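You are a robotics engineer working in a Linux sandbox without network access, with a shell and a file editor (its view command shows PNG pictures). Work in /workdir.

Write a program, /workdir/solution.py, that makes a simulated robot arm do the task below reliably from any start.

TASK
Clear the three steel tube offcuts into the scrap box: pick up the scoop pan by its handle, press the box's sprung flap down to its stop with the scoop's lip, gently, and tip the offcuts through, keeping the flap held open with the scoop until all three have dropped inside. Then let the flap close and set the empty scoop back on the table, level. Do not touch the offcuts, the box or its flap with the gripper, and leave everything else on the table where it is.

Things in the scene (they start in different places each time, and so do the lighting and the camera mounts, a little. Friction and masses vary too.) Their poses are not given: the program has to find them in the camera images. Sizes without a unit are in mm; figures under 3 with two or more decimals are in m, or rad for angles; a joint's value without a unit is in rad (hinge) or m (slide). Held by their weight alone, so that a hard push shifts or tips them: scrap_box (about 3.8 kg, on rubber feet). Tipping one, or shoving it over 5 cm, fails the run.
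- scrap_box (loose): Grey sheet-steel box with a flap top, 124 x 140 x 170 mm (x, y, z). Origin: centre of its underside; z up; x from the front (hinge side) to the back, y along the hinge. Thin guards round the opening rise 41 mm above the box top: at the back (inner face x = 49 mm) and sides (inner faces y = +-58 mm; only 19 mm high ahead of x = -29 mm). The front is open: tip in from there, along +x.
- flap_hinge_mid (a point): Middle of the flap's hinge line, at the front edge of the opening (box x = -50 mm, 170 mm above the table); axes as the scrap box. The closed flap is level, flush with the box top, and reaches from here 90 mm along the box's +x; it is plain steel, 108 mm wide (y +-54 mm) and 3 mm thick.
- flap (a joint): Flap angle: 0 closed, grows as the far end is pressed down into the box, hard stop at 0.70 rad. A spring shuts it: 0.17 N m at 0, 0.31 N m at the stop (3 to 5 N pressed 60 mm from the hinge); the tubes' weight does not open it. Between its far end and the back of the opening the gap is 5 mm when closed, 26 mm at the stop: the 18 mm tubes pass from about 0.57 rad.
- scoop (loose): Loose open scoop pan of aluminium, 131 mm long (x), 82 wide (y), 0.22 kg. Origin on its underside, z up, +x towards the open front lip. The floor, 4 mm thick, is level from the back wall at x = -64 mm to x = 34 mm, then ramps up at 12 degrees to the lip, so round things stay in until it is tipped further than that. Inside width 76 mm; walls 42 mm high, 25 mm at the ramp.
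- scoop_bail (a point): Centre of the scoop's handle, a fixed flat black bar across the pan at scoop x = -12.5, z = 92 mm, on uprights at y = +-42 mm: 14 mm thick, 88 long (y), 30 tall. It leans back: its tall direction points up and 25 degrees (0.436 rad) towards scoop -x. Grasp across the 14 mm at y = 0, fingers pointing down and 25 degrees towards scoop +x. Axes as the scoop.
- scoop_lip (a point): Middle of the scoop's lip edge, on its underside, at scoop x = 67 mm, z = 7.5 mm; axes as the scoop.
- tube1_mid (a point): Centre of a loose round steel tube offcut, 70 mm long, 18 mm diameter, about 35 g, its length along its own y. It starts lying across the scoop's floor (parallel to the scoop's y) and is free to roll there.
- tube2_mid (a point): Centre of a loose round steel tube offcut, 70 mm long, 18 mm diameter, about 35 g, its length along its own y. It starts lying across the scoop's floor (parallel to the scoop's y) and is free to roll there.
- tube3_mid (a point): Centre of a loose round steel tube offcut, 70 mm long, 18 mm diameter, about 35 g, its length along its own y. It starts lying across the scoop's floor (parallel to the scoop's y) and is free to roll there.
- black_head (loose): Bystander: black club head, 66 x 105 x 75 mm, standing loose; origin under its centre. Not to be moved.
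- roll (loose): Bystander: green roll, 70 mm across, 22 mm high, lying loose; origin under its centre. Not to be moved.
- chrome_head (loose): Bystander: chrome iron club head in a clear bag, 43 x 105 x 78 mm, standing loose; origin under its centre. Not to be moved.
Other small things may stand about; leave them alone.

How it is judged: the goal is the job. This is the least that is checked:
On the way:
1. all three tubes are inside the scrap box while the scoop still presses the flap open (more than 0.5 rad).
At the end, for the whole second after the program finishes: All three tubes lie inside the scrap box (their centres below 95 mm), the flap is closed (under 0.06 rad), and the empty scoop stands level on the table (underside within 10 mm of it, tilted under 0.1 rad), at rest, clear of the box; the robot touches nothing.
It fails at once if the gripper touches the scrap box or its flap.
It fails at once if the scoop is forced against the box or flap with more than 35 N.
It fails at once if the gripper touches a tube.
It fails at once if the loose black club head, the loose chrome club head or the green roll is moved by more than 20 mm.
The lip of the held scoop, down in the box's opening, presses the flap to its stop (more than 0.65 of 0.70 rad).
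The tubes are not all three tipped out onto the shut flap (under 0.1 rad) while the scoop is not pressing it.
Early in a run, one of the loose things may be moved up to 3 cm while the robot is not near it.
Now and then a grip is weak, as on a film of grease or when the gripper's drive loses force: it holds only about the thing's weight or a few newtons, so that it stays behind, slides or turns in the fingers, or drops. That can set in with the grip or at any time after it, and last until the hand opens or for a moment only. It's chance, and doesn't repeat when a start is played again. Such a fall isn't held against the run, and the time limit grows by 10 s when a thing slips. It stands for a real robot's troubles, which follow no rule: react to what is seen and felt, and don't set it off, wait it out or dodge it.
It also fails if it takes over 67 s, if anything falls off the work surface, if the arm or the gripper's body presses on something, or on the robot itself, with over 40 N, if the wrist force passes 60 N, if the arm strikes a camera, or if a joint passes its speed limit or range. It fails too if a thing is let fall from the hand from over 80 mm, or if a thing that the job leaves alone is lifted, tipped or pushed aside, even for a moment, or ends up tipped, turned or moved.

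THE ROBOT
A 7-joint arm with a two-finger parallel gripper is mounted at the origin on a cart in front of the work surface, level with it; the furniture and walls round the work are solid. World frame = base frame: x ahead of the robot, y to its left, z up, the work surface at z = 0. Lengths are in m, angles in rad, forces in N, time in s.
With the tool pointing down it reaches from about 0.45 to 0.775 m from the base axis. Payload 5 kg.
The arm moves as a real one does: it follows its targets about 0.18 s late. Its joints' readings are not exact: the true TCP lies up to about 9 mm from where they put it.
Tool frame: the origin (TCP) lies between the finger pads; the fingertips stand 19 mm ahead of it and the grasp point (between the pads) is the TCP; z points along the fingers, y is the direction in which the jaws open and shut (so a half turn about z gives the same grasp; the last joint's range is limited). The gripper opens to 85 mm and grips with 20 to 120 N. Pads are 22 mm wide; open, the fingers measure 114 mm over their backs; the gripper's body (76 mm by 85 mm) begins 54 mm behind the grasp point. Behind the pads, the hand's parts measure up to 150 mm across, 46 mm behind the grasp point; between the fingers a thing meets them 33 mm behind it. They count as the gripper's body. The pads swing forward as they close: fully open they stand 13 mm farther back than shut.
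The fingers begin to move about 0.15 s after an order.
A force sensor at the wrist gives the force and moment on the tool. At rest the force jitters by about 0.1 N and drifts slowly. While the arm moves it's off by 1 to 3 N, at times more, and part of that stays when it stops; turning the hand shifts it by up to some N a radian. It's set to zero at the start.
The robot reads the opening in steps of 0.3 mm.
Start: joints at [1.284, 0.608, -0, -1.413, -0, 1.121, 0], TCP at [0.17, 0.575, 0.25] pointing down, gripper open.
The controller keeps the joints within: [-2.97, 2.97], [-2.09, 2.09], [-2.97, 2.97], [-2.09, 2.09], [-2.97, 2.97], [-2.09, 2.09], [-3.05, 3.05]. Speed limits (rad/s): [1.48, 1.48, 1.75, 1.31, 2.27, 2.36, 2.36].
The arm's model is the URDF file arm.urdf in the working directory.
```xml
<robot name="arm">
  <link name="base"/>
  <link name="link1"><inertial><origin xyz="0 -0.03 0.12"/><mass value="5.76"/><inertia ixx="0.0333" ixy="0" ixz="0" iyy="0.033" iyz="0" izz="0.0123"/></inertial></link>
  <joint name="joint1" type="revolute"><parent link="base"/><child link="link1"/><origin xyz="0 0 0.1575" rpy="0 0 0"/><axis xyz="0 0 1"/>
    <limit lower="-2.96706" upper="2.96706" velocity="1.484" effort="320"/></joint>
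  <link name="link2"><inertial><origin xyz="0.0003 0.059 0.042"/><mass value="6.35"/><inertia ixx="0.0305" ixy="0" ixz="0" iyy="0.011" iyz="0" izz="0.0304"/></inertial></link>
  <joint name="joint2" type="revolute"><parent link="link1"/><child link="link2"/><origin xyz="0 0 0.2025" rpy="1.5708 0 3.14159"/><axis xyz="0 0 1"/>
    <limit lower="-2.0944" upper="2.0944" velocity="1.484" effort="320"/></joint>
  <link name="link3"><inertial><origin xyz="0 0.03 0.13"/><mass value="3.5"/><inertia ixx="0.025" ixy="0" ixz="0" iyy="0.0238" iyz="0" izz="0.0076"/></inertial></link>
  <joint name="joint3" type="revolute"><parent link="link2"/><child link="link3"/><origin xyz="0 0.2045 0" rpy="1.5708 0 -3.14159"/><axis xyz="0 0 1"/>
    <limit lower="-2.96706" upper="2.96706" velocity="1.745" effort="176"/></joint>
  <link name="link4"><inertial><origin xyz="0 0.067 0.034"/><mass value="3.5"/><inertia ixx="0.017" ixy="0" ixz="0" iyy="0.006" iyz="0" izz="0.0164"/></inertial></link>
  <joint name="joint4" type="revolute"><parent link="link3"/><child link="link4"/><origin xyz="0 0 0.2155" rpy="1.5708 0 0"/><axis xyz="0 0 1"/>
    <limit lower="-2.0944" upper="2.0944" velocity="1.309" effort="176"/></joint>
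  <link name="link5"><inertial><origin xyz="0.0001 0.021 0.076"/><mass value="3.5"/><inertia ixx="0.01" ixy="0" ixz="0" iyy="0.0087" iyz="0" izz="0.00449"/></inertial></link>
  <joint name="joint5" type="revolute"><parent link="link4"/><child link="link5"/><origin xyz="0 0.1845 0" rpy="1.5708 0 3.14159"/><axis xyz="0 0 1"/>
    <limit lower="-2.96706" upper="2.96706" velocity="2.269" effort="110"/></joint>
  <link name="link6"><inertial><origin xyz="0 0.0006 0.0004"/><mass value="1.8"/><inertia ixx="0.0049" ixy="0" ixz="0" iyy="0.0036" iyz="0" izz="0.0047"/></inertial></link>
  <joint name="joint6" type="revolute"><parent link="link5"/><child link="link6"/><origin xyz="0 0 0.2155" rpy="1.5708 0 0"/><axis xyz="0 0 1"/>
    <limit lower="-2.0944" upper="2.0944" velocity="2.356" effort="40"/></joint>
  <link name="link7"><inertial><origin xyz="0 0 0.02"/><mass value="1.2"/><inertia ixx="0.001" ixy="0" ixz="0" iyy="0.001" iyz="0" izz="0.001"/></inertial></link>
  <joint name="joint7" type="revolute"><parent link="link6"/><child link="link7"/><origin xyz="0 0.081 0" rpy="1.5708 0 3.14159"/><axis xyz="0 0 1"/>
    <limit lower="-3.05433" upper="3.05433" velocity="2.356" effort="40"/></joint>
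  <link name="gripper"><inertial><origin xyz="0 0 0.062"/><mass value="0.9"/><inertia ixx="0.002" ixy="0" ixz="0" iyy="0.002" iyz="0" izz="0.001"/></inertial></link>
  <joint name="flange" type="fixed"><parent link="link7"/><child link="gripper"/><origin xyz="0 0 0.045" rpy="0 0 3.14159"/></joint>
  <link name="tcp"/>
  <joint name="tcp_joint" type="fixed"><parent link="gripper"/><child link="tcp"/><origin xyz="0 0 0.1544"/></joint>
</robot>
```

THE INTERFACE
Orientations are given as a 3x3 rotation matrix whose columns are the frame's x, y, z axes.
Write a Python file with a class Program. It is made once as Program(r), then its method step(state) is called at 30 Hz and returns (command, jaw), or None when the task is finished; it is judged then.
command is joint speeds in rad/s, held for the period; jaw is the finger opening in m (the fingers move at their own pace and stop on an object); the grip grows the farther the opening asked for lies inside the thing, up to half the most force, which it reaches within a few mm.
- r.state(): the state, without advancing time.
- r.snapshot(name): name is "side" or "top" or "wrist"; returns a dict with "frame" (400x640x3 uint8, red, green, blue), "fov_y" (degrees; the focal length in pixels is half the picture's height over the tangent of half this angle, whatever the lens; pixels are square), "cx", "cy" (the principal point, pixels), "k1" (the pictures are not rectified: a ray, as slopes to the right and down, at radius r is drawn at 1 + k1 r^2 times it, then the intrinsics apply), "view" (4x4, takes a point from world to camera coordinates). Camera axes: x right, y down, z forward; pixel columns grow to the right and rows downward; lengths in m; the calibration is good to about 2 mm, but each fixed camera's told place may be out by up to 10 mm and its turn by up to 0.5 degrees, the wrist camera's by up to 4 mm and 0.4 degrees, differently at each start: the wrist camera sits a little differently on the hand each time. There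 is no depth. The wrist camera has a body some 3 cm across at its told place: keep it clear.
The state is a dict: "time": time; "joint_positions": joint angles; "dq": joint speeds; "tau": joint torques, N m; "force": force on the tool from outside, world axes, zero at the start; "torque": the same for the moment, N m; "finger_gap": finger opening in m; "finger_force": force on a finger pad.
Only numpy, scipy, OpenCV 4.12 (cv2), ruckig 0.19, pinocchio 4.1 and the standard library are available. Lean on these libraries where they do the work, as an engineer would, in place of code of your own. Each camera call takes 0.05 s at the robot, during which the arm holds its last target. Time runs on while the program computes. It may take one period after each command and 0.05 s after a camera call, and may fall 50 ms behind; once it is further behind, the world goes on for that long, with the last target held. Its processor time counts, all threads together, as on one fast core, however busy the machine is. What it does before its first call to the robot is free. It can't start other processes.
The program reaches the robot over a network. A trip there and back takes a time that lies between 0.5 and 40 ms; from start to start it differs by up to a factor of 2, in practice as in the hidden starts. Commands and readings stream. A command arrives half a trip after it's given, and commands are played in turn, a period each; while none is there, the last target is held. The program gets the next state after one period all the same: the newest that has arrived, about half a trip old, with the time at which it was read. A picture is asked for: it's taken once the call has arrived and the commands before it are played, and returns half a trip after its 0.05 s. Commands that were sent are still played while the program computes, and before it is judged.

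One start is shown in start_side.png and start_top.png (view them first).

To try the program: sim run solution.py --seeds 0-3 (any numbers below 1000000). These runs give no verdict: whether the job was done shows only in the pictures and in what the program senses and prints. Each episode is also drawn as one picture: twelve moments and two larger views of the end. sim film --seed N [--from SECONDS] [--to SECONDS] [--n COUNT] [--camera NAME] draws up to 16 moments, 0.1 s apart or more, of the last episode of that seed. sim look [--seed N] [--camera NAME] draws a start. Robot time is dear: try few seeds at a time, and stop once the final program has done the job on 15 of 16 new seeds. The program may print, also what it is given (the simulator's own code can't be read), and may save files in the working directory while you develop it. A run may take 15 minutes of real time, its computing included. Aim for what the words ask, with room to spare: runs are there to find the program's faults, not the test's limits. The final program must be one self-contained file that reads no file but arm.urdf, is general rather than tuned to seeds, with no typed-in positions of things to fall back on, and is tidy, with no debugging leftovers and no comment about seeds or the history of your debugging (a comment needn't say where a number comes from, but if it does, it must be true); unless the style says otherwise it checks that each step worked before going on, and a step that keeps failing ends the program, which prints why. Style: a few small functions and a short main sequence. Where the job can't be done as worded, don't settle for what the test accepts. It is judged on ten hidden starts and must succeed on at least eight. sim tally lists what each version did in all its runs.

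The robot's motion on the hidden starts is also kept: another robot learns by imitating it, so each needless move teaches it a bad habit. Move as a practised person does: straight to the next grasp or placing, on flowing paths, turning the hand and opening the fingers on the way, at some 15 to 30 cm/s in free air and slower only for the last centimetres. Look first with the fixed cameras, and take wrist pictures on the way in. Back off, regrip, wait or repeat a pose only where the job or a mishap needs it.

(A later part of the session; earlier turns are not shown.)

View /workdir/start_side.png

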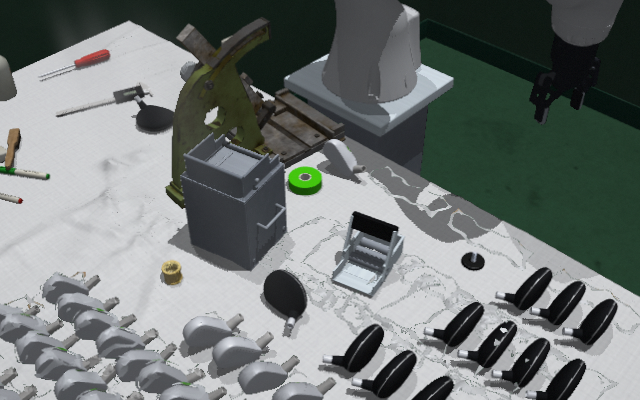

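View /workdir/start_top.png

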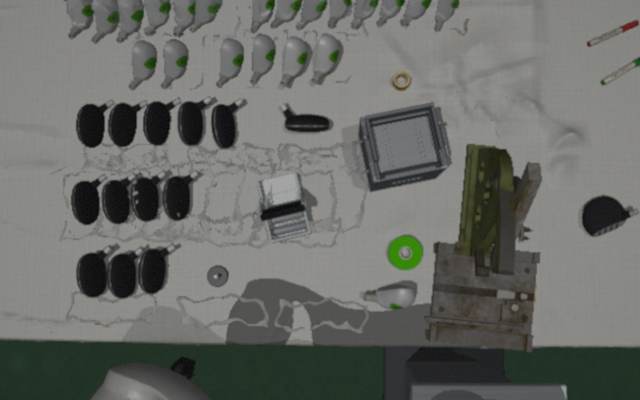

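View /workdir/pics/film_17_0.png

```bash
cd /workdir; cat > show.py <<'E'
import sys,pickle
from solution import *
np.set_printoptions(precision=1,suppress=True,linewidth=220,floatmode='fixed')
def mm(T): return coords(T)*[1e3,1e3,1e3,57.3,57.3,57.3]
def sheet(L,out,k=1.5,sel=None):
    I=[]
    for i,sh in enumerate(L['shots']):
        if i<3 or (sel and i not in sel): continue
        im=cv2.resize((255*(sh['frame'][...,::-1]/255.)**.7).astype('u1'),None,fx=k,fy=k,interpolation=cv2.INTER_CUBIC)
        for f in L['fits']:
            if f['shot']==i and np.allclose(f['view'],sh['view']):
                pic=Picture(sh,f['screens'][:5] if f['shape']=='scoop' else f['screens']);shape=BOX if f['shape']=='box' else SCOOP
                for p in pic.project(apply(f['T'],pic.visible(shape,f['T'])[0])): cv2.circle(im,tuple(np.round(((p+.5)*k-.5)*8).astype(int).tolist()),8,(0,0,255) if shape is SCOOP else (0,255,0),-1,cv2.LINE_AA,3)
        im=im[int(30*k):int(370*k),int(140*k):int(520*k)].copy();cv2.putText(im,f"{i} t={sh['t']:.1f}",(5,20),0,.7,(0,255,255),2);I.append(im)
    n=int(2000/I[0].shape[1]);I+=[0*I[0]]*(-len(I)%n)
    cv2.imwrite(out,np.vstack([np.hstack(I[i:i+n]) for i in range(0,len(I),n)]))
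def fits(L):
    for f in L['fits']:
        sh=L['shots'][f['shot']]
        if f['shot']>2: print(f['shot'],round(sh['t'],1),sh['name'],f['shape'],mm(f['T']),round(f['score'],2),mm(inv(RIGHT_HOLD)@inv(L['c2h'])@f['view']@f['T']) if f['shape']=='scoop' and sh['name']=='wrist' else '')
def steps(L,t0,t1,n):
    for s in L['steps'][::n]:
        if t0<=s['time']<=t1:
            h=hand_at(s['joint_positions']);print(f"{s['time']:.2f} {s['phase'][-22:]:22}",mm(inv(s['box'])@h@s['hold']@LIP),'F',s['force'],'M',s['torque']*100,f"gap {s['finger_gap']*1e3:.1f} ff {s['finger_force']:.0f} cpu {s['cpu']*1e3:.0f}")
if __name__=='__main__':
    L=pickle.load(open(f'data/r{sys.argv[1]}.pkl','rb'));fits(L);sheet(L,f'pics/{sys.argv[5] if len(sys.argv)>5 else "a"}.png')
    if len(sys.argv)>2: steps(L,float(sys.argv[2]),float(sys.argv[3]),int(sys.argv[4]))
E
python show.py 13842635 3 19 3; python show.py 30273004 7 13 2 b
```

View /workdir/pics/a.png

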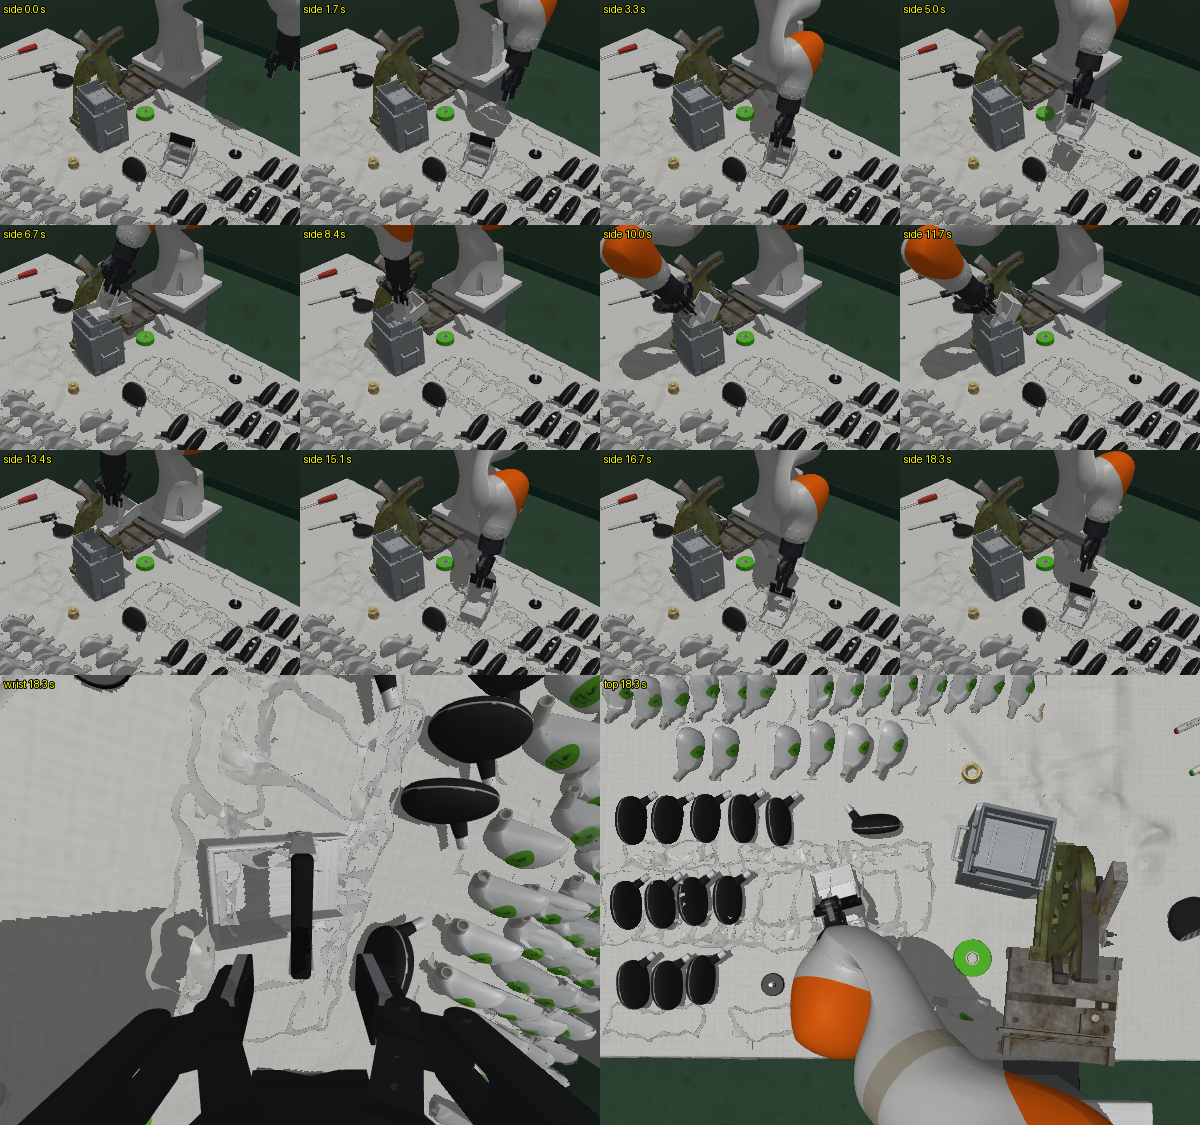

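```text
3 1.5 wrist scoop [533.3 433.6  -2.9  16.0  -0.0   0.0] 0.61 [ 173.7  -51.9 -126.4    8.9   -6.9   -1.2]
4 2.0 wrist scoop [532.6 434.2   0.7  16.0  -0.2  -0.0] 0.59 [ 73.6 -16.7 -99.2   2.2  -2.0  -0.1]
5 2.4 wrist scoop [532.6 433.9   0.2  15.8  -0.0   0.0] 0.5 [ 27.5  -2.2 -53.0   0.0  -0.3   0.0]
6 3.3 top box [611.5 132.0  -0.0 -13.0  -0.0   0.0] 0.63 
7 3.9 wrist scoop [533.0 433.9   3.2  15.9  -0.0  -0.6] 0.54 [ 0.3 -0.1  2.9  0.1 -0.0 -0.6]
8 4.4 wrist scoop [532.2 433.7  30.7  15.9  -0.3  -0.1] 0.51 [-0.3  0.2  2.6  0.2  0.4 -0.0]
9 5.7 wrist scoop [549.1 288.7 253.7   1.5  -6.5  -0.4] 0.52 [ 0.6 -0.2  1.8  0.0  0.1 -0.2]
10 6.2 wrist scoop [561.2 178.3 237.6  -9.1  -6.2   0.6] 0.56 [ 0.7  0.2  2.3  0.4 -0.0  0.6]
10 6.2 wrist box [613.3 129.6   4.2 -12.6  -0.0   0.2] 0.68 
11 12.1 wrist scoop [564.5 141.4 184.2 -12.3  55.0   0.7] 0.49 [-0.0  0.9  3.6  0.6  0.1  1.0]
3.07 pick_up/glide/follow   [-77.0 288.2  12.4  28.4   0.0  -0.0] F [ 0.1  0.5 -0.4] M [-13.8  44.6   0.3] gap 50.0 ff 0 cpu 0
3.17 pick_up/wait           [-75.8 288.8   9.5  28.4   0.0  -0.0] F [-0.5 -0.0 -0.9] M [-14.2  44.4  -1.4] gap 50.0 ff 0 cpu 0
3.27 pick_up/wait           [-75.3 289.0   8.2  28.4   0.0  -0.0] F [-0.1  0.0  0.1] M [-14.6  46.0   0.5] gap 50.0 ff 0 cpu 0
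3.42 pick_up/wait           [-86.0 308.6   7.8  28.8   0.0  -0.0] F [-0.4  0.0 -0.1] M [-13.0  45.4   1.7] gap 46.4 ff 0 cpu 0
3.52 pick_up/wait           [-86.0 308.6   7.7  28.8   0.0  -0.0] F [-0.6  0.0 -0.1] M [-12.7  47.4  -0.6] gap 31.7 ff 0 cpu 0
3.62 pick_up/wait           [-86.0 308.6   7.6  28.8   0.0  -0.0] F [-3.0 -0.5 -0.1] M [-26.4  98.4  -2.5] gap 16.8 ff 1 cpu 0
3.72 pick_up/wait           [-85.9 308.7   7.8  28.8  -0.0  -0.0] F [-0.4  0.1  1.2] M [-6.8 12.0 -2.1] gap 13.4 ff 58 cpu 0
3.82 pick_up/wait           [-85.9 308.7   7.8  28.8  -0.0   0.0] F [-0.2  0.1  1.4] M [-8.0 12.7 -3.8] gap 13.4 ff 58 cpu 0
3.98 carry/glide/follow     [-85.7 308.9  10.7  28.9  -0.0  -0.6] F [-0.3 -0.2  1.5] M [-6.9 11.5 -2.1] gap 13.4 ff 58 cpu 0
4.08 carry/glide/follow     [-85.8 308.8  10.9  28.9  -0.0  -0.6] F [-0.6 -0.1 -3.4] M [-22.2  73.6  -1.3] gap 13.4 ff 58 cpu 0
4.17 carry/glide/follow     [-85.9 308.6  13.7  28.9  -0.1  -0.6] F [-0.4 -0.3 -4.1] M [-20.2  72.5  -0.8] gap 13.4 ff 58 cpu 0
4.28 carry/glide/follow     [-85.9 308.7  21.4  28.9  -0.3  -0.6] F [ 0.1 -0.1 -3.7] M [-22.3  71.7  -0.5] gap 13.4 ff 58 cpu 1
4.38 carry/glide/follow     [-85.9 308.6  34.1  28.9  -0.6  -0.6] F [-1.2  1.0 -4.2] M [-21.9  73.0  -2.0] gap 13.4 ff 58 cpu 0
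4.53 carry/glide/follow     [-86.1 308.5  58.5  28.9  -0.9  -0.0] F [ 0.2  1.2 -3.4] M [-20.4  70.7  -1.2] gap 13.4 ff 58 cpu 1
4.62 carry/glide/follow     [-86.0 307.7  75.0  28.8  -1.3  -0.1] F [ 0.6 -0.6 -4.5] M [-21.1  77.5   0.8] gap 13.4 ff 58 cpu 0
4.72 carry/glide/follow     [-85.2 306.2  96.9  28.7  -1.9  -0.2] F [ 0.0  0.3 -3.9] M [-19.8  77.7   0.3] gap 13.4 ff 58 cpu 0
4.83 carry/glide/follow     [-84.1 303.2 121.8  28.4  -2.5  -0.2] F [-0.0  0.5 -4.4] M [-17.8  75.5   1.6] gap 13.4 ff 58 cpu 0
4.92 carry/glide/follow     [-82.1 297.9 147.8  27.9  -3.2  -0.3] F [ 0.1  0.9 -2.2] M [-16.1  76.6   1.8] gap 13.4 ff 58 cpu 0
5.03 carry/glide/follow     [-79.0 289.5 173.3  27.1  -3.8  -0.4] F [ 0.4  0.4 -3.3] M [-15.3  76.7   2.6] gap 13.4 ff 58 cpu 0
5.12 carry/glide/follow     [-75.0 277.6 197.1  26.0  -4.3  -0.4] F [-2.7  0.6 -3.7] M [-12.4  80.0   3.2] gap 13.4 ff 58 cpu 0
5.22 carry/glide/follow     [-69.5 261.8 218.5  24.5  -4.8  -0.4] F [ 1.0 -0.6 -2.4] M [-9.7 82.0  2.8] gap 13.4 ff 58 cpu 0
5.33 carry/glide/follow     [-62.7 242.0 236.4  22.7  -5.2  -0.4] F [-0.8  0.8 -3.6] M [-7.6 83.7  2.7] gap 13.4 ff 58 cpu 0
5.42 carry/glide/follow     [-54.8 218.7 250.8  20.5  -5.6  -0.4] F [-0.9  1.1 -2.9] M [-6.4 84.0  2.8] gap 13.4 ff 58 cpu 0
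5.53 carry/glide/follow     [-45.9 192.6 261.2  18.1  -5.9  -0.4] F [-0.7  0.1 -0.8] M [-4.7 85.4  1.8] gap 13.4 ff 58 cpu 0
5.62 carry/glide/follow     [-36.5 164.7 267.7  15.4  -6.1  -0.3] F [-1.1  0.6 -2.1] M [-2.3 85.4  0.6] gap 13.4 ff 58 cpu 0
5.78 carry/glide/follow     [-21.8 123.4 270.7  11.5  -6.6  -0.4] F [ 0.3 -2.2 -1.8] M [-3.8 86.8 -4.0] gap 13.4 ff 58 cpu 0
5.88 carry/glide/follow     [-15.3 103.7 269.8   9.6  -6.7  -0.3] F [-0.3 -0.5 -1.1] M [10.0 87.1  2.8] gap 13.4 ff 58 cpu 0
5.98 carry/glide/follow     [ -8.1  81.8 266.5   7.6  -6.6  -0.3] F [ 0.7  0.5 -1.6] M [ 7.4 86.2 -1.0] gap 13.4 ff 58 cpu 0
6.08 carry/glide/follow     [ -1.2  60.7 261.2   5.6  -6.4  -0.2] F [-0.1  0.6 -3.0] M [ 6.3 85.0 -0.1] gap 13.4 ff 58 cpu 1
6.18 carry/glide/follow     [  4.6  42.6 254.2   4.0  -6.1  -0.1] F [-0.5 -0.7 -1.7] M [ 7.9 85.0 -1.9] gap 13.4 ff 58 cpu 0
6.33 carry/glide/follow     [  8.7  25.6 239.2   2.1  -5.8   0.7] F [-0.9 -1.2 -2.4] M [ 9.0 83.5 -2.3] gap 13.4 ff 58 cpu 0
6.43 carry/glide/follow     [ 11.3  17.9 232.7   1.4  -5.4   0.7] F [-1.0 -0.2 -3.2] M [14.0 81.5 -0.8] gap 13.4 ff 58 cpu 0
6.53 carry/glide/follow     [ 13.7  11.1 225.4   0.8  -4.9   0.5] F [-1.1 -1.1 -2.8] M [13.3 79.8 -1.7] gap 13.4 ff 58 cpu 0
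6.63 carry/glide/follow     [ 15.6   6.3 217.9   0.4  -4.4   0.4] F [-0.3 -0.2 -3.0] M [15.4 78.2 -0.6] gap 13.4 ff 58 cpu 0
6.73 carry/glide/follow     [ 16.9   3.1 210.6   0.2  -3.8   0.2] F [-0.2 -0.5 -2.8] M [14.0 77.5 -1.8] gap 13.4 ff 58 cpu 0
6.83 carry/glide/follow     [ 17.7   1.4 203.9   0.1  -3.2   0.1] F [ 0.2 -0.4 -2.7] M [17.8 75.3 -0.5] gap 13.4 ff 58 cpu 0
6.93 carry/glide/follow     [ 18.0   0.5 197.9   0.0  -2.7   0.1] F [-0.0  0.2 -2.6] M [16.5 73.9  0.4] gap 13.4 ff 58 cpu 1
7.03 carry/glide/follow     [ 18.2   0.1 193.2   0.0  -2.3   0.0] F [ 0.4 -0.7 -3.2] M [17.0 72.6 -0.8] gap 13.4 ff 58 cpu 1
7.13 pour/follow            [ 18.3  -0.1 189.9  -0.0  -1.9  -0.0] F [-0.4  0.3 -2.7] M [19.6 72.4  0.4] gap 13.4 ff 58 cpu 4
7.23 pour/follow            [ 18.3  -0.2 188.2  -0.0  -1.8  -0.0] F [-0.0  0.6 -3.2] M [16.5 72.8  0.7] gap 13.4 ff 58 cpu 0
7.33 pour/follow            [ 18.3  -0.1 187.4   0.0  -1.6  -0.0] F [-0.2  0.1 -3.4] M [17.4 72.1  0.9] gap 13.4 ff 58 cpu 0
7.43 pour/follow            [ 18.4  -0.1 186.6  -0.0  -1.0  -0.0] F [-0.5  0.3 -3.1] M [15.9 71.5 -0.2] gap 13.4 ff 58 cpu 1
7.53 pour/follow            [ 18.5  -0.2 185.3  -0.0  -0.0  -0.0] F [-0.2  0.6 -3.2] M [16.5 66.9 -0.4] gap 13.4 ff 58 cpu 0
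7.63 pour/follow            [ 18.6  -0.4 183.6  -0.0   1.4  -0.1] F [-0.7  0.3 -3.3] M [18.2 65.2  1.7] gap 13.4 ff 58 cpu 0
7.73 pour/follow            [ 18.7  -0.5 181.3  -0.1   3.3  -0.1] F [-0.8  0.9 -2.9] M [15.8 59.7 -0.4] gap 13.4 ff 58 cpu 0
7.83 pour/follow            [ 18.8  -0.6 178.7  -0.1   5.5  -0.1] F [-0.5  0.6 -2.8] M [13.2 54.1 -0.4] gap 13.4 ff 58 cpu 0
7.93 pour/follow            [ 18.6  -0.7 175.7  -0.1   8.1  -0.2] F [-0.6  1.5 -2.5] M [13.4 47.8  1.6] gap 13.4 ff 58 cpu 0
8.03 pour/follow            [ 18.3  -0.7 172.5  -0.1  10.9  -0.2] F [-0.6 -0.3 -3.2] M [12.3 41.4  0.0] gap 13.4 ff 58 cpu 0
8.13 pour/follow            [ 17.8  -0.7 169.0  -0.1  14.0  -0.2] F [-0.8 -0.8 -0.3] M [-1.8  6.7 -4.6] gap 13.4 ff 60 cpu 0
8.23 pour/follow            [ 17.3  -0.6 165.6  -0.1  17.2  -0.2] F [-0.1 -0.1  1.1] M [ 7.0 -3.6 -3.7] gap 13.4 ff 63 cpu 0
8.33 pour/follow            [ 16.3  -0.4 162.1  -0.1  20.6  -0.2] F [ 0.3 -1.6  0.9] M [  1.9 -21.0  -2.7] gap 13.4 ff 63 cpu 0
8.43 pour/follow            [ 15.1  -0.3 158.6  -0.1  24.1  -0.1] F [-0.4 -0.9  0.5] M [  1.6 -33.6  -3.9] gap 13.4 ff 63 cpu 0
8.53 pour/follow            [ 13.8  -0.2 155.2  -0.1  27.6  -0.1] F [ 0.6  0.6 -0.1] M [ -0.6 -45.6  -4.4] gap 13.4 ff 63 cpu 0
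8.63 pour/follow            [ 12.3  -0.1 152.0  -0.1  31.2  -0.1] F [ 1.1 -1.5 -0.5] M [ -2.8 -52.0  -3.9] gap 13.4 ff 63 cpu 0
8.73 pour/follow            [ 10.7   0.1 149.0  -0.1  34.6  -0.1] F [ 2.0 -0.0  1.1] M [ -3.5 -63.9  -4.5] gap 13.4 ff 63 cpu 0
8.83 pour/follow            [  9.1   0.2 146.3  -0.1  37.9  -0.1] F [ 1.0 -0.1 -0.3] M [ -6.9 -72.6  -3.6] gap 13.4 ff 63 cpu 1
8.93 pour/follow            [  7.4   0.2 143.8  -0.1  41.1  -0.1] F [-0.1 -0.3  0.7] M [ -9.7 -80.0  -3.7] gap 13.4 ff 63 cpu 1
9.03 pour/follow            [  5.8   0.2 141.6  -0.1  44.0  -0.0] F [ 1.7 -1.2  2.3] M [-13.8 -92.8  -2.2] gap 13.4 ff 63 cpu 1
9.13 pour/follow            [  4.1   0.3 139.6  -0.1  46.7  -0.0] F [ 1.9 -0.7  0.7] M [-19.7 -90.2  -2.5] gap 13.4 ff 64 cpu 0
9.23 pour/follow            [  2.7   0.3 138.0  -0.1  49.1  -0.0] F [ 1.3 -0.2 -0.3] M [-18.2 -96.0  -3.3] gap 13.4 ff 64 cpu 0
9.33 pour/follow            [  1.5   0.2 136.8  -0.0  51.1  -0.0] F [ 3.3 -0.7  1.3] M [ -25.5 -110.3    0.3] gap 13.4 ff 65 cpu 0
9.43 pour/follow            [  0.4   0.1 135.7  -0.0  52.7  -0.0] F [ 2.6 -0.5  2.1] M [ -28.6 -111.6    1.5] gap 13.1 ff 66 cpu 0
9.53 pour/follow            [ -0.3   0.1 135.1  -0.0  53.9   0.0] F [ 3.4 -0.8  1.3] M [ -27.1 -119.0   -0.3] gap 13.1 ff 67 cpu 0
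9.63 pour/press             [ -0.8   0.1 134.6  -0.0  54.6   0.0] F [ 3.5 -0.7  1.5] M [ -22.8 -125.3   -1.7] gap 13.1 ff 68 cpu 0
9.73 pour/press             [ -1.1   0.1 134.4   0.0  54.8   0.0] F [ 2.8 -0.8  1.6] M [ -25.6 -122.6    0.7] gap 13.1 ff 68 cpu 0
9.83 pour/press             [ -1.4   0.0 134.1   0.0  54.9   0.0] F [ 2.9 -0.8  1.9] M [ -24.9 -125.2    0.1] gap 13.1 ff 68 cpu 0
9.93 pour/press             [ -1.8   0.0 133.7   0.0  54.9   0.0] F [ 2.7 -0.6  1.8] M [ -24.1 -126.5    1.1] gap 13.1 ff 68 cpu 0
10.03 pour/press             [ -2.2   0.0 133.3   0.0  55.0   0.0] F [ 3.0 -0.4  1.5] M [ -26.6 -127.2   -1.0] gap 13.1 ff 68 cpu 0
10.13 pour/press             [ -2.5   0.0 132.8   0.0  55.0   0.0] F [ 3.5 -0.5  1.5] M [ -26.0 -132.3    0.4] gap 13.1 ff 68 cpu 0
10.23 pour/press             [ -2.9   0.0 132.3   0.0  55.0   0.0] F [ 3.0 -0.5  1.8] M [ -25.3 -132.4    1.6] gap 13.1 ff 68 cpu 0
10.33 pour/press             [ -3.3   0.0 131.9   0.0  55.0   0.0] F [ 3.5 -0.7  1.6] M [ -27.6 -134.7    1.3] gap 13.1 ff 68 cpu 0
10.43 pour/press             [ -3.7   0.0 131.4   0.0  55.0   0.0] F [ 3.5 -0.7  1.8] M [ -27.0 -134.1   -0.4] gap 13.1 ff 68 cpu 0
10.53 pour/press             [ -4.0  -0.0 131.0  -0.0  55.0   0.0] F [ 3.6 -0.6  1.8] M [ -28.3 -138.6    0.2] gap 13.1 ff 68 cpu 0
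10.63 pour/press             [ -4.4   0.0 130.5   0.0  55.0   0.0] F [ 3.8 -0.9  2.0] M [ -28.1 -139.6    0.5] gap 13.1 ff 68 cpu 0
10.73 pour/press             [ -4.8   0.0 130.0   0.0  55.0   0.0] F [ 3.7 -0.8  1.7] M [ -27.1 -141.5    0.1] gap 13.1 ff 68 cpu 1
10.83 pour/press             [ -5.2  -0.0 129.6   0.0  55.0   0.0] F [ 3.6 -0.8  1.8] M [ -28.9 -145.5   -0.4] gap 13.1 ff 68 cpu 0
10.93 pour/press             [ -5.6   0.0 129.1   0.0  54.9   0.0] F [ 3.8 -0.9  1.6] M [ -28.2 -146.0   -1.0] gap 13.1 ff 69 cpu 0
11.03 pour/press             [ -6.0   0.0 128.7   0.0  54.9   0.0] F [ 3.9 -0.7  1.7] M [ -29.9 -147.3   -1.0] gap 13.1 ff 69 cpu 0
11.13 pour/press             [ -6.3   0.0 128.2   0.0  54.9   0.0] F [ 4.6 -1.1  3.5] M [ -30.5 -148.1    0.4] gap 13.1 ff 69 cpu 1
11.23 pour/press             [ -6.6   0.0 127.9   0.0  54.9   0.0] F [ 6.4 -1.0  8.1] M [ -31.1 -139.5    1.5] gap 13.1 ff 70 cpu 0
11.33 pour/wait              [ -6.6   0.0 128.0   0.0  54.9   0.0] F [ 5.3 -1.3  7.6] M [ -32.5 -125.2    1.2] gap 13.1 ff 70 cpu 0
11.43 pour/wait              [ -6.4   0.0 128.1   0.0  54.9   0.0] F [ 4.2 -1.0  5.0] M [ -34.6 -118.1    5.5] gap 13.1 ff 69 cpu 0
11.53 pour/wait              [ -6.3   0.0 128.2   0.0  54.9   0.0] F [ 3.6 -1.1  4.4] M [ -33.3 -117.0    5.8] gap 13.1 ff 69 cpu 0
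11.63 pour/wait              [ -6.2   0.1 128.2   0.0  54.9   0.0] F [ 3.4 -1.1  4.0] M [ -34.0 -115.5    6.3] gap 13.1 ff 69 cpu 0
11.73 pour/wait              [ -6.2   0.0 128.2   0.0  54.9   0.0] F [ 3.6 -1.0  3.6] M [ -34.3 -118.3    4.9] gap 13.1 ff 69 cpu 0
11.83 pour/wait              [ -6.2   0.0 128.2   0.0  54.9   0.0] F [ 3.5 -1.0  3.6] M [ -33.3 -117.7    4.5] gap 13.1 ff 69 cpu 0
11.93 pour/wait              [ -6.2   0.0 128.2   0.0  54.9   0.0] F [ 3.6 -1.0  3.6] M [ -34.4 -118.1    6.5] gap 13.1 ff 69 cpu 0
12.03 pour/wait              [ -6.2   0.0 128.2   0.0  54.9   0.0] F [ 3.6 -1.1  3.6] M [ -35.4 -118.0    4.4] gap 13.1 ff 69 cpu 0
12.19 put_down/glide/follow  [ -5.6   0.9 129.4   0.3  55.0   0.7] F [ 3.6 -1.0  3.5] M [ -34.9 -119.4    7.8] gap 13.1 ff 69 cpu 1
12.29 put_down/glide/follow  [ -5.6   0.9 129.8   0.3  54.9   0.7] F [ 3.9 -0.6  0.1] M [ -33.9 -152.6    1.5] gap 13.1 ff 68 cpu 0
12.39 put_down/glide/follow  [ -5.6   0.9 132.6   0.3  54.2   0.6] F [ 3.3 -0.4 -0.3] M [ -34.3 -144.9    2.4] gap 13.1 ff 68 cpu 0
12.49 put_down/glide/follow  [ -5.5   1.0 138.7   0.3  52.9   0.6] F [3.0 0.5 0.2] M [ -27.8 -129.5    1.6] gap 13.1 ff 68 cpu 0
12.59 put_down/glide/follow  [ -5.3   1.2 148.1   0.2  50.9   0.6] F [2.1 0.2 0.1] M [ -21.4 -103.6    0.7] gap 13.1 ff 68 cpu 0
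12.69 put_down/glide/follow  [ -5.0   1.5 160.0   0.2  48.2   0.5] F [ 0.5 -0.9 -0.6] M [-16.7 -72.4  -0.8] gap 13.1 ff 68 cpu 0
12.79 put_down/glide/follow  [ -4.7   2.3 174.0   0.2  44.9   0.5] F [-0.7  0.4 -2.5] M [-13.2 -60.3  -0.1] gap 13.1 ff 68 cpu 0
12.89 put_down/glide/follow  [ -4.3   3.8 189.2   0.3  41.1   0.4] F [-0.5 -0.8 -2.3] M [-12.0 -49.0   0.2] gap 13.1 ff 68 cpu 0
12.99 put_down/glide/follow  [ -4.2   6.6 204.8   0.5  37.0   0.4] F [-0.1 -1.7 -1.7] M [-10.4 -38.3   0.6] gap 13.1 ff 68 cpu 1
13.09 put_down/glide/follow  [ -4.3  11.1 220.2   0.9  32.7   0.3] F [ 0.7 -0.0 -1.8] M [ -8.6 -26.1   0.5] gap 13.1 ff 68 cpu 1
13.19 put_down/glide/follow  [ -5.1  18.2 234.7   1.5  28.3   0.2] F [-0.0 -0.1 -0.8] M [ -4.2 -14.2   0.5] gap 13.1 ff 68 cpu 0
13.29 put_down/glide/follow  [ -6.6  28.2 247.8   2.5  24.0   0.1] F [ 0.2 -0.6 -2.4] M [-4.0 -0.8  1.1] gap 13.1 ff 68 cpu 0
13.39 put_down/glide/follow  [ -9.1  41.7 258.9   3.7  19.9   0.1] F [ 0.5 -0.8 -1.4] M [-0.8 10.9 -1.8] gap 13.1 ff 68 cpu 0
13.49 put_down/glide/follow  [-12.7  58.8 267.7   5.3  16.1  -0.0] F [-1.7 -0.0 -1.7] M [ 0.2 21.7 -0.3] gap 13.1 ff 68 cpu 0
13.59 put_down/glide/follow  [-17.4  79.2 273.8   7.1  12.7  -0.1] F [-0.2 -0.4 -2.5] M [ 1.2 28.6  0.3] gap 13.1 ff 68 cpu 1
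13.69 put_down/glide/follow  [-23.2 102.5 276.9   9.3   9.7  -0.1] F [-0.4  0.5 -1.4] M [ 1.5 37.3 -1.5] gap 13.1 ff 68 cpu 0
13.79 put_down/glide/follow  [-29.8 128.0 276.9  11.6   7.2  -0.2] F [-1.7 -2.2 -0.1] M [ 3.1 44.8 -0.1] gap 13.1 ff 68 cpu 0
13.89 put_down/glide/follow  [-37.1 154.7 273.5  14.1   5.2  -0.3] F [-1.0 -0.7 -1.8] M [ 1.7 51.0 -0.3] gap 13.1 ff 68 cpu 0
13.99 put_down/glide/follow  [-44.8 181.4 266.6  16.5   3.6  -0.3] F [-2.1  0.4  0.8] M [ 1.1 52.9  1.1] gap 13.1 ff 68 cpu 1
14.09 put_down/glide/follow  [-52.3 207.0 256.7  18.9   2.3  -0.4] F [-2.1  1.0  0.2] M [-0.3 58.2  0.7] gap 13.1 ff 68 cpu 0
14.19 put_down/glide/follow  [-59.5 230.6 243.4  21.1   1.5  -0.5] F [-1.0  0.7 -1.7] M [-1.6 60.0  2.0] gap 13.1 ff 68 cpu 0
14.29 put_down/glide/follow  [-65.9 251.4 227.2  22.9   0.8  -0.5] F [-0.2  1.3 -0.7] M [-2.6 60.4  2.4] gap 13.1 ff 68 cpu 0
14.39 put_down/glide/follow  [-71.4 268.8 208.3  24.5   0.5  -0.5] F [-0.1 -0.0 -1.4] M [-6.8 60.9  1.5] gap 13.1 ff 68 cpu 0
< truncated lines 122-128 >
....6   0.2] gap 13.1 ff 68 cpu 0
15.19 put_down/glide/follow  [-85.6 311.3  36.2  28.4   0.0  -0.6] F [ 0.6  0.6 -2.1] M [-15.3  64.3   0.4] gap 13.1 ff 68 cpu 0
15.29 put_down/glide/follow  [-85.7 311.3  23.6  28.5   0.0  -0.6] F [-0.4  0.6 -3.4] M [-14.4  65.1  -1.5] gap 13.1 ff 68 cpu 0
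15.39 put_down/press         [-85.9 311.3  15.7  28.5   0.0  -0.6] F [-0.1 -0.7 -2.8] M [-14.6  65.8  -0.4] gap 13.1 ff 68 cpu 0
15.49 put_down/press         [-85.9 311.3  12.0  28.5   0.0  -0.6] F [-0.8 -0.0 -2.0] M [-13.6  65.2   0.8] gap 13.1 ff 68 cpu 0
15.59 put_down/press         [-85.8 311.3  10.2  28.5   0.0  -0.6] F [-0.3 -0.4 -1.8] M [-14.5  62.9   1.1] gap 13.1 ff 68 cpu 0
15.69 put_down/press         [-85.8 311.3   8.8  28.5   0.0  -0.6] F [ 0.0 -0.0 -2.2] M [-14.0  62.3  -0.6] gap 13.1 ff 68 cpu 0
15.79 put_down/press         [-85.7 311.5   7.7  28.5  -0.0  -0.6] F [-0.8 -1.2  6.6] M [ 3.9 -7.8 -9.4] gap 13.1 ff 69 cpu 0
15.89 put_down/wait          [-85.5 311.8   7.6  28.5  -0.0  -0.6] F [-0.5  0.3  5.3] M [38.3 -5.3  6.2] gap 13.1 ff 69 cpu 0
15.99 put_down/wait          [-85.7 311.6   7.8  28.5  -0.0  -0.6] F [-0.8  0.1  0.1] M [-11.9  48.9   0.0] gap 14.6 ff 0 cpu 0
16.09 put_down/wait          [-85.8 311.4   7.8  28.5   0.0  -0.6] F [-0.4  0.2  0.2] M [-9.1 47.8 -0.5] gap 29.0 ff 0 cpu 0
16.19 put_down/wait          [-85.8 311.3   7.9  28.5   0.0  -0.6] F [-0.2  0.3 -0.1] M [-10.2  47.9  -0.2] gap 43.9 ff 0 cpu 0
16.29 put_down/wait          [-85.8 311.4   8.0  28.5   0.0  -0.6] F [-0.5  0.2  0.0] M [-10.0  46.4  -0.1] gap 50.0 ff 0 cpu 0
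16.39 put_down/glide/follow  [-85.8 311.3   8.0  28.5   0.0  -0.6] F [-0.5  0.2 -0.0] M [-9.7 46.7 -0.4] gap 50.0 ff 0 cpu 0
16.49 put_down/glide/follow  [-86.5 311.0   9.2  28.5   0.0  -0.6] F [ 0.2  0.4 -1.2] M [-10.1  45.8   0.0] gap 50.0 ff 0 cpu 0
16.59 put_down/glide/follow  [-88.8 309.7  14.9  28.5   0.0  -0.6] F [-0.4 -0.0 -1.8] M [-8.8 46.2 -0.0] gap 50.0 ff 0 cpu 1
16.69 put_down/glide/follow  [-93.4 307.4  26.0  28.5   0.0  -0.6] F [-1.1  1.0 -1.1] M [-10.9  46.7  -1.7] gap 50.0 ff 0 cpu 1
16.79 put_down/glide/follow  [-99.4 304.5  40.8  28.5   0.0  -0.6] F [-0.1  0.2 -0.8] M [-11.5  46.9   0.1] gap 50.0 ff 0 cpu 0
16.89 put_down/glide/follow  [-106.0  301.2   56.9   28.5    0.0   -0.6] F [ 1.0 -0.3  0.3] M [-12.1  47.6   0.5] gap 50.0 ff 0 cpu 0
16.99 put_down/glide/follow  [-112.0  298.2   71.6   28.5   -0.0   -0.6] F [-0.4 -0.4  0.8] M [-12.1  46.4  -0.2] gap 50.0 ff 0 cpu 0
3 1.5 wrist scoop [479.1 402.2  -5.3   1.5  -0.1  -0.0] 0.58 [ 172.4  -44.1 -129.4    6.2   -7.1   -0.9]
4 2.0 wrist scoop [478.8 402.5  -3.9   1.2  -0.3  -0.0] 0.61 [  72.6  -13.5 -101.6    1.5   -2.0   -0.1]
5 2.5 wrist scoop [478.2 402.7  -2.5   1.0  -0.3  -0.0] 0.52 [ 27.7  -1.6 -53.1  -0.1  -0.5  -0.0]
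6 3.3 top box [610.8 199.6  -0.0  14.6  -0.0  -0.0] 0.69 
7 3.9 wrist scoop [476.1 402.5  -1.0   1.2  -0.6  -0.1] 0.5 [-2.3 -0.3  1.4  0.2 -0.5 -0.1]
8 4.4 wrist scoop [476.4 402.3  24.4   1.2  -0.9  -0.2] 0.5 [-1.9 -0.1 -1.1  0.2 -0.2 -0.2]
9 5.7 wrist scoop [519.5 295.7 253.1   7.6  -6.4   0.3] 0.56 [-2.8  0.1  0.4 -0.0 -0.2  0.1]
10 6.2 wrist scoop [553.5 214.0 236.9  13.0  -5.8   0.2] 0.56 [-2.9  0.3  0.4  0.0 -0.1  0.2]
10 6.2 wrist box [625.3 183.2   1.5  13.2  -0.0   0.0] 0.64 
11 11.9 wrist scoop [573.8 169.6 178.8  12.5  50.6  -1.8] 0.44 [-2.3 -1.1  0.7 -0.4 -0.3 -1.1]
7.01 carry/glide/follow     [ 17.6   1.4 194.7   0.1  -2.4   0.0] F [-0.0 -0.0 -3.8] M [-20.2  77.4  -0.7] gap 13.4 ff 63 cpu 0
7.08 carry/glide/follow     [ 17.8   0.9 191.9   0.1  -2.1   0.0] F [ 0.1  0.2 -3.1] M [-20.7  77.0  -1.6] gap 13.4 ff 63 cpu 0
7.14 pour/follow            [ 18.0   0.5 189.9   0.0  -1.9  -0.0] F [ 0.0  0.5 -3.6] M [-19.5  77.1   0.5] gap 13.4 ff 63 cpu 19
7.21 pour/follow            [ 18.1   0.2 188.6   0.0  -1.8  -0.0] F [-0.2 -0.0 -3.9] M [-19.9  77.1  -0.1] gap 13.4 ff 63 cpu 0
7.28 pour/follow            [ 18.2   0.2 187.9   0.0  -1.7  -0.0] F [-0.1 -0.2 -3.8] M [-19.6  78.2   0.3] gap 13.4 ff 63 cpu 0
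7.34 pour/follow            [ 18.2   0.2 187.4   0.0  -1.5  -0.0] F [-0.6  0.1 -3.5] M [-20.0  75.2  -1.6] gap 13.4 ff 63 cpu 0
7.41 pour/follow            [ 18.2   0.1 186.9   0.0  -1.2  -0.0] F [-0.6 -0.3 -3.3] M [-20.4  75.9   0.6] gap 13.4 ff 63 cpu 0
7.47 pour/follow            [ 18.3   0.0 186.2   0.0  -0.8  -0.0] F [-0.5  0.1 -2.9] M [-19.2  73.9   0.3] gap 13.4 ff 63 cpu 0
7.54 pour/follow            [ 18.3  -0.0 185.4  -0.0  -0.1  -0.0] F [-1.0  0.1 -3.3] M [-16.8  73.9   0.6] gap 13.4 ff 63 cpu 0
7.61 pour/follow            [ 18.4  -0.1 184.4  -0.0   0.7  -0.0] F [-0.6  0.2 -4.0] M [-18.8  69.2   0.1] gap 13.4 ff 63 cpu 0
7.67 pour/follow            [ 18.4  -0.1 183.0  -0.0   1.8  -0.0] F [-0.1 -0.7 -3.5] M [-17.4  66.7   0.9] gap 13.4 ff 63 cpu 1
7.74 pour/follow            [ 18.5  -0.1 181.7  -0.0   3.0  -0.0] F [-0.5 -0.5 -2.2] M [-17.0  63.1   0.1] gap 13.4 ff 63 cpu 0
7.81 pour/follow            [ 18.5  -0.2 180.0  -0.0   4.3  -0.0] F [-0.7  0.5 -2.7] M [-16.7  59.8  -0.3] gap 13.4 ff 63 cpu 1
7.88 pour/follow            [ 18.5  -0.2 178.3  -0.0   5.8  -0.0] F [-0.3  0.4 -3.7] M [-15.0  55.8   0.2] gap 13.4 ff 63 cpu 0
7.94 pour/follow            [ 18.4  -0.2 176.4  -0.0   7.4  -0.0] F [ 0.2 -0.2 -2.5] M [-13.6  53.6   0.4] gap 13.4 ff 63 cpu 0
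8.01 pour/follow            [ 18.2  -0.1 174.3  -0.0   9.2  -0.0] F [-0.9  0.7 -2.9] M [-13.2  49.6  -0.2] gap 13.4 ff 63 cpu 0
8.07 pour/follow            [ 18.0  -0.2 172.2  -0.0  11.0  -0.0] F [-1.9  1.1 -1.4] M [-7.2 33.3  4.9] gap 13.4 ff 63 cpu 0
8.14 pour/follow            [ 17.8  -0.1 170.2  -0.0  12.9  -0.0] F [ 0.7  1.3 -0.7] M [5.0 5.5 4.1] gap 13.4 ff 64 cpu 1
8.21 pour/follow            [ 17.4  -0.2 168.0  -0.0  14.9  -0.0] F [ 1.2  1.2 -3.1] M [-15.2  -6.1  -0.3] gap 13.4 ff 64 cpu 0
8.28 pour/follow            [ 16.9  -0.2 165.8  -0.0  17.0  -0.0] F [-1.4  0.4 -0.5] M [-0.5  8.1  2.5] gap 13.1 ff 65 cpu 0
8.34 pour/follow            [ 16.3  -0.1 163.4  -0.0  19.1  -0.0] F [ 0.5 -0.4 -1.0] M [ -7.2 -16.9   2.0] gap 13.1 ff 65 cpu 0
8.41 pour/follow            [ 15.6  -0.1 161.2  -0.0  21.2  -0.0] F [ 1.4  0.2 -0.2] M [ -4.9 -26.4   1.5] gap 13.1 ff 65 cpu 0
8.47 pour/follow            [ 14.9  -0.2 158.9  -0.0  23.4  -0.0] F [ 1.1  0.5 -1.5] M [ -4.3 -32.7   2.9] gap 13.1 ff 65 cpu 0
8.54 pour/follow            [ 14.0  -0.1 156.8  -0.0  25.6  -0.0] F [ 0.4  1.0 -1.1] M [ -4.4 -38.1   5.7] gap 13.1 ff 65 cpu 0
8.61 pour/follow            [ 13.1  -0.1 154.7  -0.0  27.8  -0.0] F [ 0.9  1.6 -0.6] M [  4.2 -48.1   3.7] gap 13.1 ff 65 cpu 0
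8.68 pour/follow            [ 12.1  -0.0 152.7  -0.0  29.9  -0.0] F [-1.1  0.7 -0.3] M [ 14.7 -26.0   2.0] gap 13.1 ff 66 cpu 0
8.74 pour/follow            [ 11.1  -0.0 150.7  -0.0  32.0  -0.0] F [1.7 0.5 0.4] M [ 25.6 -60.3   2.6] gap 13.1 ff 66 cpu 1
8.81 pour/follow            [ 10.1  -0.1 148.9  -0.0  34.1  -0.0] F [2.2 0.4 1.0] M [  3.6 -75.8   5.7] gap 13.1 ff 67 cpu 0
8.88 pour/follow            [  9.0  -0.0 147.1  -0.0  36.1  -0.0] F [1.8 0.3 1.1] M [  7.8 -85.5   8.0] gap 13.1 ff 67 cpu 0
8.94 pour/follow            [  7.8   0.1 145.5  -0.0  38.0  -0.0] F [1.3 0.8 0.2] M [  3.5 -88.7   6.6] gap 13.1 ff 68 cpu 0
9.01 pour/follow            [  6.7  -0.0 144.0  -0.0  39.9  -0.0] F [1.4 0.4 0.2] M [  7.7 -84.9   7.5] gap 13.1 ff 68 cpu 1
9.07 pour/follow            [  5.7   0.0 142.6  -0.0  41.7  -0.0] F [2.1 0.7 0.8] M [ 15.3 -99.1   3.4] gap 13.1 ff 69 cpu 0
9.14 pour/follow            [  4.6   0.0 141.3  -0.0  43.3  -0.0] F [2.6 1.2 1.4] M [  16.3 -109.9    7.1] gap 13.1 ff 69 cpu 1
9.21 pour/follow            [  3.6   0.0 140.2  -0.0  44.8  -0.0] F [3.0 1.0 1.7] M [  14.7 -114.6    8.0] gap 13.1 ff 69 cpu 0
9.28 pour/follow            [  2.7   0.0 139.2  -0.0  46.2  -0.0] F [2.8 1.4 0.8] M [  16.2 -118.2    7.7] gap 13.1 ff 69 cpu 0
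9.34 pour/follow            [  1.8  -0.0 138.3  -0.0  47.4  -0.0] F [2.8 0.6 0.8] M [  16.9 -121.1    9.8] gap 13.1 ff 69 cpu 0
9.41 pour/follow            [  1.0   0.0 137.5  -0.0  48.4  -0.0] F [3.0 1.4 0.2] M [  17.0 -126.5    8.6] gap 13.1 ff 69 cpu 0
9.47 pour/follow            [  0.4   0.0 136.9  -0.0  49.3  -0.0] F [3.2 0.8 0.5] M [  18.0 -127.0   10.2] gap 13.1 ff 69 cpu 0
9.54 pour/follow            [ -0.2   0.0 136.4  -0.0  50.0  -0.0] F [3.4 1.3 0.8] M [  17.1 -131.2    8.9] gap 13.1 ff 69 cpu 0
9.61 pour/press             [ -0.6  -0.0 136.1  -0.0  50.4  -0.0] F [3.3 1.3 0.7] M [  17.5 -133.8   10.3] gap 13.1 ff 69 cpu 0
9.68 pour/press             [ -1.0   0.0 135.9  -0.0  50.7   0.0] F [3.7 1.1 0.8] M [  17.1 -132.0   10.2] gap 13.1 ff 69 cpu 0
9.74 pour/press             [ -1.2  -0.0 135.7  -0.0  50.8  -0.0] F [3.4 1.0 1.4] M [  18.1 -132.8   11.2] gap 13.1 ff 69 cpu 0
9.81 pour/press             [ -1.4  -0.0 135.6  -0.0  50.9  -0.0] F [3.3 0.8 1.2] M [  17.4 -132.0   10.3] gap 13.1 ff 69 cpu 0
9.88 pour/press             [ -1.6  -0.0 135.4  -0.0  50.9  -0.0] F [3.2 1.0 1.2] M [  16.0 -132.7   12.0] gap 13.1 ff 69 cpu 0
9.94 pour/press             [ -1.9  -0.0 135.1  -0.0  50.9  -0.0] F [3.1 1.0 0.8] M [  16.3 -133.9   13.4] gap 13.1 ff 69 cpu 0
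10.01 pour/press             [ -2.2  -0.0 134.8  -0.0  50.9  -0.0] F [3.3 0.9 0.8] M [  16.6 -135.7   13.6] gap 13.1 ff 69 cpu 0
10.07 pour/press             [ -2.4  -0.1 134.6  -0.0  50.9  -0.0] F [3.5 0.8 1.0] M [  14.2 -137.2   12.7] gap 13.1 ff 69 cpu 0
10.14 pour/press             [ -2.6  -0.0 134.2  -0.0  50.9  -0.0] F [3.6 0.6 1.1] M [  16.0 -137.2   12.4] gap 13.1 ff 69 cpu 0
10.21 pour/press             [ -2.9  -0.1 133.9  -0.0  50.9  -0.0] F [3.7 0.8 1.2] M [  14.4 -140.7   14.0] gap 13.1 ff 69 cpu 1
10.28 pour/press             [ -3.1  -0.0 133.6  -0.0  50.9   0.0] F [3.7 0.5 0.8] M [  14.3 -140.2   14.4] gap 13.1 ff 69 cpu 0
10.34 pour/press             [ -3.4  -0.0 133.3  -0.0  50.9  -0.0] F [3.9 0.7 0.9] M [  16.0 -142.7   13.5] gap 13.1 ff 69 cpu 1
10.41 pour/press             [ -3.7  -0.0 133.0  -0.0  50.9  -0.0] F [3.8 0.9 1.0] M [  14.0 -142.6   15.1] gap 13.1 ff 69 cpu 0
10.47 pour/press             [ -3.9  -0.0 132.7   0.0  50.9  -0.0] F [4.0 0.9 0.9] M [  16.0 -144.2   14.1] gap 13.1 ff 69 cpu 1
10.54 pour/press             [ -4.2   0.0 132.4  -0.0  50.9  -0.0] F [3.7 0.9 0.8] M [  16.1 -142.3   15.7] gap 13.1 ff 69 cpu 0
10.61 pour/press             [ -4.4  -0.0 132.1  -0.0  50.9  -0.0] F [4.2 1.0 0.7] M [  16.3 -149.3   13.8] gap 13.1 ff 69 cpu 0
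10.68 pour/press             [ -4.7  -0.1 131.8  -0.0  50.9  -0.0] F [3.8 0.9 0.9] M [  14.4 -147.7   13.7] gap 13.1 ff 69 cpu 0
10.74 pour/press             [ -4.9  -0.0 131.5  -0.0  50.9  -0.0] F [4.2 0.9 0.8] M [  14.1 -148.5   15.5] gap 13.1 ff 69 cpu 0
10.81 pour/press             [ -5.2  -0.0 131.2  -0.0  50.9  -0.0] F [3.9 1.0 0.8] M [  14.3 -151.9   17.0] gap 13.1 ff 69 cpu 0
10.88 pour/press             [ -5.5  -0.0 130.8  -0.0  50.9  -0.0] F [4.2 1.0 0.9] M [  14.3 -152.5   16.5] gap 13.1 ff 69 cpu 0
10.94 pour/press             [ -5.7  -0.0 130.6  -0.0  50.9  -0.0] F [4.3 1.2 1.3] M [  15.4 -153.4   16.0] gap 13.1 ff 69 cpu 0
11.01 pour/press             [ -5.9  -0.1 130.3  -0.0  50.9   0.0] F [5.3 1.7 4.2] M [  19.2 -153.4   14.0] gap 13.1 ff 70 cpu 0
11.07 pour/press             [ -6.0  -0.0 130.2  -0.0  50.9  -0.0] F [6.6 2.4 7.7] M [  22.3 -154.1   11.5] gap 13.1 ff 70 cpu 0
11.14 pour/wait              [ -6.2   0.0 130.0   0.0  50.9   0.0] F [8.1 2.9 9.9] M [  22.6 -162.6   11.2] gap 13.1 ff 71 cpu 0
11.21 pour/wait              [ -6.1  -0.0 130.1  -0.0  50.9  -0.0] F [6.6 2.1 8.0] M [  14.8 -150.7   12.2] gap 13.1 ff 71 cpu 0
11.28 pour/wait              [ -5.9  -0.0 130.2  -0.0  50.9  -0.0] F [5.3 1.7 5.3] M [   8.2 -139.8   14.4] gap 13.1 ff 70 cpu 0
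11.34 pour/wait              [ -5.8  -0.0 130.2  -0.0  50.9  -0.0] F [4.6 1.3 4.1] M [   8.2 -135.2   15.6] gap 13.1 ff 70 cpu 0
11.41 pour/wait              [ -5.7  -0.1 130.3  -0.0  50.8  -0.0] F [4.6 1.0 3.4] M [   5.3 -133.1   14.3] gap 13.1 ff 70 cpu 0
11.47 pour/wait              [ -5.7  -0.0 130.3  -0.0  50.8  -0.0] F [4.4 0.8 3.4] M [   3.4 -136.4   13.7] gap 13.1 ff 70 cpu 0
11.54 pour/wait              [ -5.7  -0.1 130.3  -0.0  50.8  -0.0] F [4.3 1.0 3.3] M [   2.2 -134.2   15.5] gap 13.1 ff 70 cpu 0
11.61 pour/wait              [ -5.7  -0.1 130.3  -0.0  50.8  -0.0] F [4.2 0.9 3.2] M [   4.3 -134.6   14.8] gap 13.1 ff 70 cpu 0
11.68 pour/wait              [ -5.7  -0.1 130.3  -0.0  50.8  -0.0] F [4.5 0.8 3.2] M [   3.7 -132.9   15.7] gap 13.1 ff 70 cpu 0
11.74 pour/wait              [ -5.6  -0.0 130.3  -0.0  50.8  -0.0] F [4.5 0.9 3.2] M [   3.4 -134.5   15.2] gap 13.1 ff 70 cpu 0
11.81 pour/wait              [ -5.6  -0.1 130.3  -0.0  50.8  -0.0] F [4.3 0.9 3.0] M [   2.6 -135.1   15.5] gap 13.1 ff 70 cpu 0
11.88 pour/wait              [ -5.7  -0.0 130.3  -0.0  50.8  -0.0] F [4.4 0.9 3.1] M [   2.0 -133.3   14.5] gap 13.1 ff 70 cpu 0
11.94 put_down/glide/follow  [ -5.0  -1.7 130.2  -0.7  50.6  -1.8] F [4.3 0.8 3.1] M [   2.6 -134.8   14.5] gap 13.1 ff 70 cpu 9
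12.06 put_down/glide/follow  [ -4.9  -1.8 130.2  -0.7  50.6  -1.8] F [4.4 1.0 3.2] M [   3.4 -136.4   14.2] gap 13.1 ff 70 cpu 0
12.12 put_down/glide/follow  [ -5.0  -1.8 130.3  -0.7  50.6  -1.8] F [5.1 0.6 0.6] M [   7.8 -159.5   20.3] gap 13.1 ff 69 cpu 0
12.19 put_down/glide/follow  [ -5.0  -1.7 131.2  -0.7  50.4  -1.8] F [ 4.0  1.5 -0.0] M [  20.9 -152.1   12.1] gap 13.1 ff 69 cpu 0
12.26 put_down/glide/follow  [ -4.9  -1.7 133.4  -0.6  49.9  -1.8] F [ 4.1  1.9 -0.4] M [  20.9 -147.3   12.5] gap 13.1 ff 69 cpu 1
12.32 put_down/glide/follow  [ -4.8  -1.7 137.1  -0.6  49.1  -1.8] F [ 4.6  0.5 -1.0] M [  20.3 -135.9    9.2] gap 13.1 ff 69 cpu 0
12.39 put_down/glide/follow  [ -4.6  -1.7 142.3  -0.6  48.0  -1.7] F [ 4.1  0.5 -0.4] M [  18.1 -122.3    7.3] gap 13.1 ff 69 cpu 0
12.46 put_down/glide/follow  [ -4.3  -1.6 148.9  -0.5  46.6  -1.7] F [2.7 1.2 0.1] M [  16.0 -104.7    4.2] gap 13.1 ff 69 cpu 0
12.53 put_down/glide/follow  [ -4.1  -1.5 156.7  -0.5  44.9  -1.7] F [1.4 0.7 0.2] M [ 13.7 -83.7   0.3] gap 13.1 ff 69 cpu 0
12.59 put_down/glide/follow  [ -3.8  -1.2 165.5  -0.5  42.9  -1.6] F [ 2.1  1.5 -1.1] M [  8.3 -62.9   0.9] gap 13.1 ff 69 cpu 0
12.66 put_down/glide/follow  [ -3.5  -0.8 174.9  -0.4  40.7  -1.6] F [ 0.7 -0.2 -1.6] M [ 11.1 -54.7   0.2] gap 13.1 ff 68 cpu 0
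12.72 put_down/glide/follow  [ -3.1  -0.1 184.9  -0.4  38.4  -1.5] F [-0.0 -1.1 -1.4] M [  9.1 -48.9  -0.2] gap 13.1 ff 68 cpu 0
12.79 put_down/glide/follow  [ -2.6   1.0 195.3  -0.4  35.8  -1.4] F [ 0.1 -0.8 -1.6] M [  7.8 -40.5  -0.0] gap 13.1 ff 68 cpu 0
12.86 put_down/glide/follow  [ -2.2   2.6 205.7  -0.5  33.2  -1.4] F [ 0.5 -0.0 -2.7] M [  3.4 -32.0   0.0] gap 13.1 ff 68 cpu 0
12.93 put_down/glide/follow  [ -1.8   4.8 216.1  -0.5  30.5  -1.3] F [ 1.9  0.1 -0.5] M [  1.3 -21.7  -0.2] gap 13.1 ff 68 cpu 0
12.99 put_down/glide/follow  [ -1.5   7.8 226.1  -0.6  27.8  -1.2] F [ 1.4 -1.6 -1.5] M [ -1.5 -16.7  -0.8] gap 13.1 ff 68 cpu 0
```

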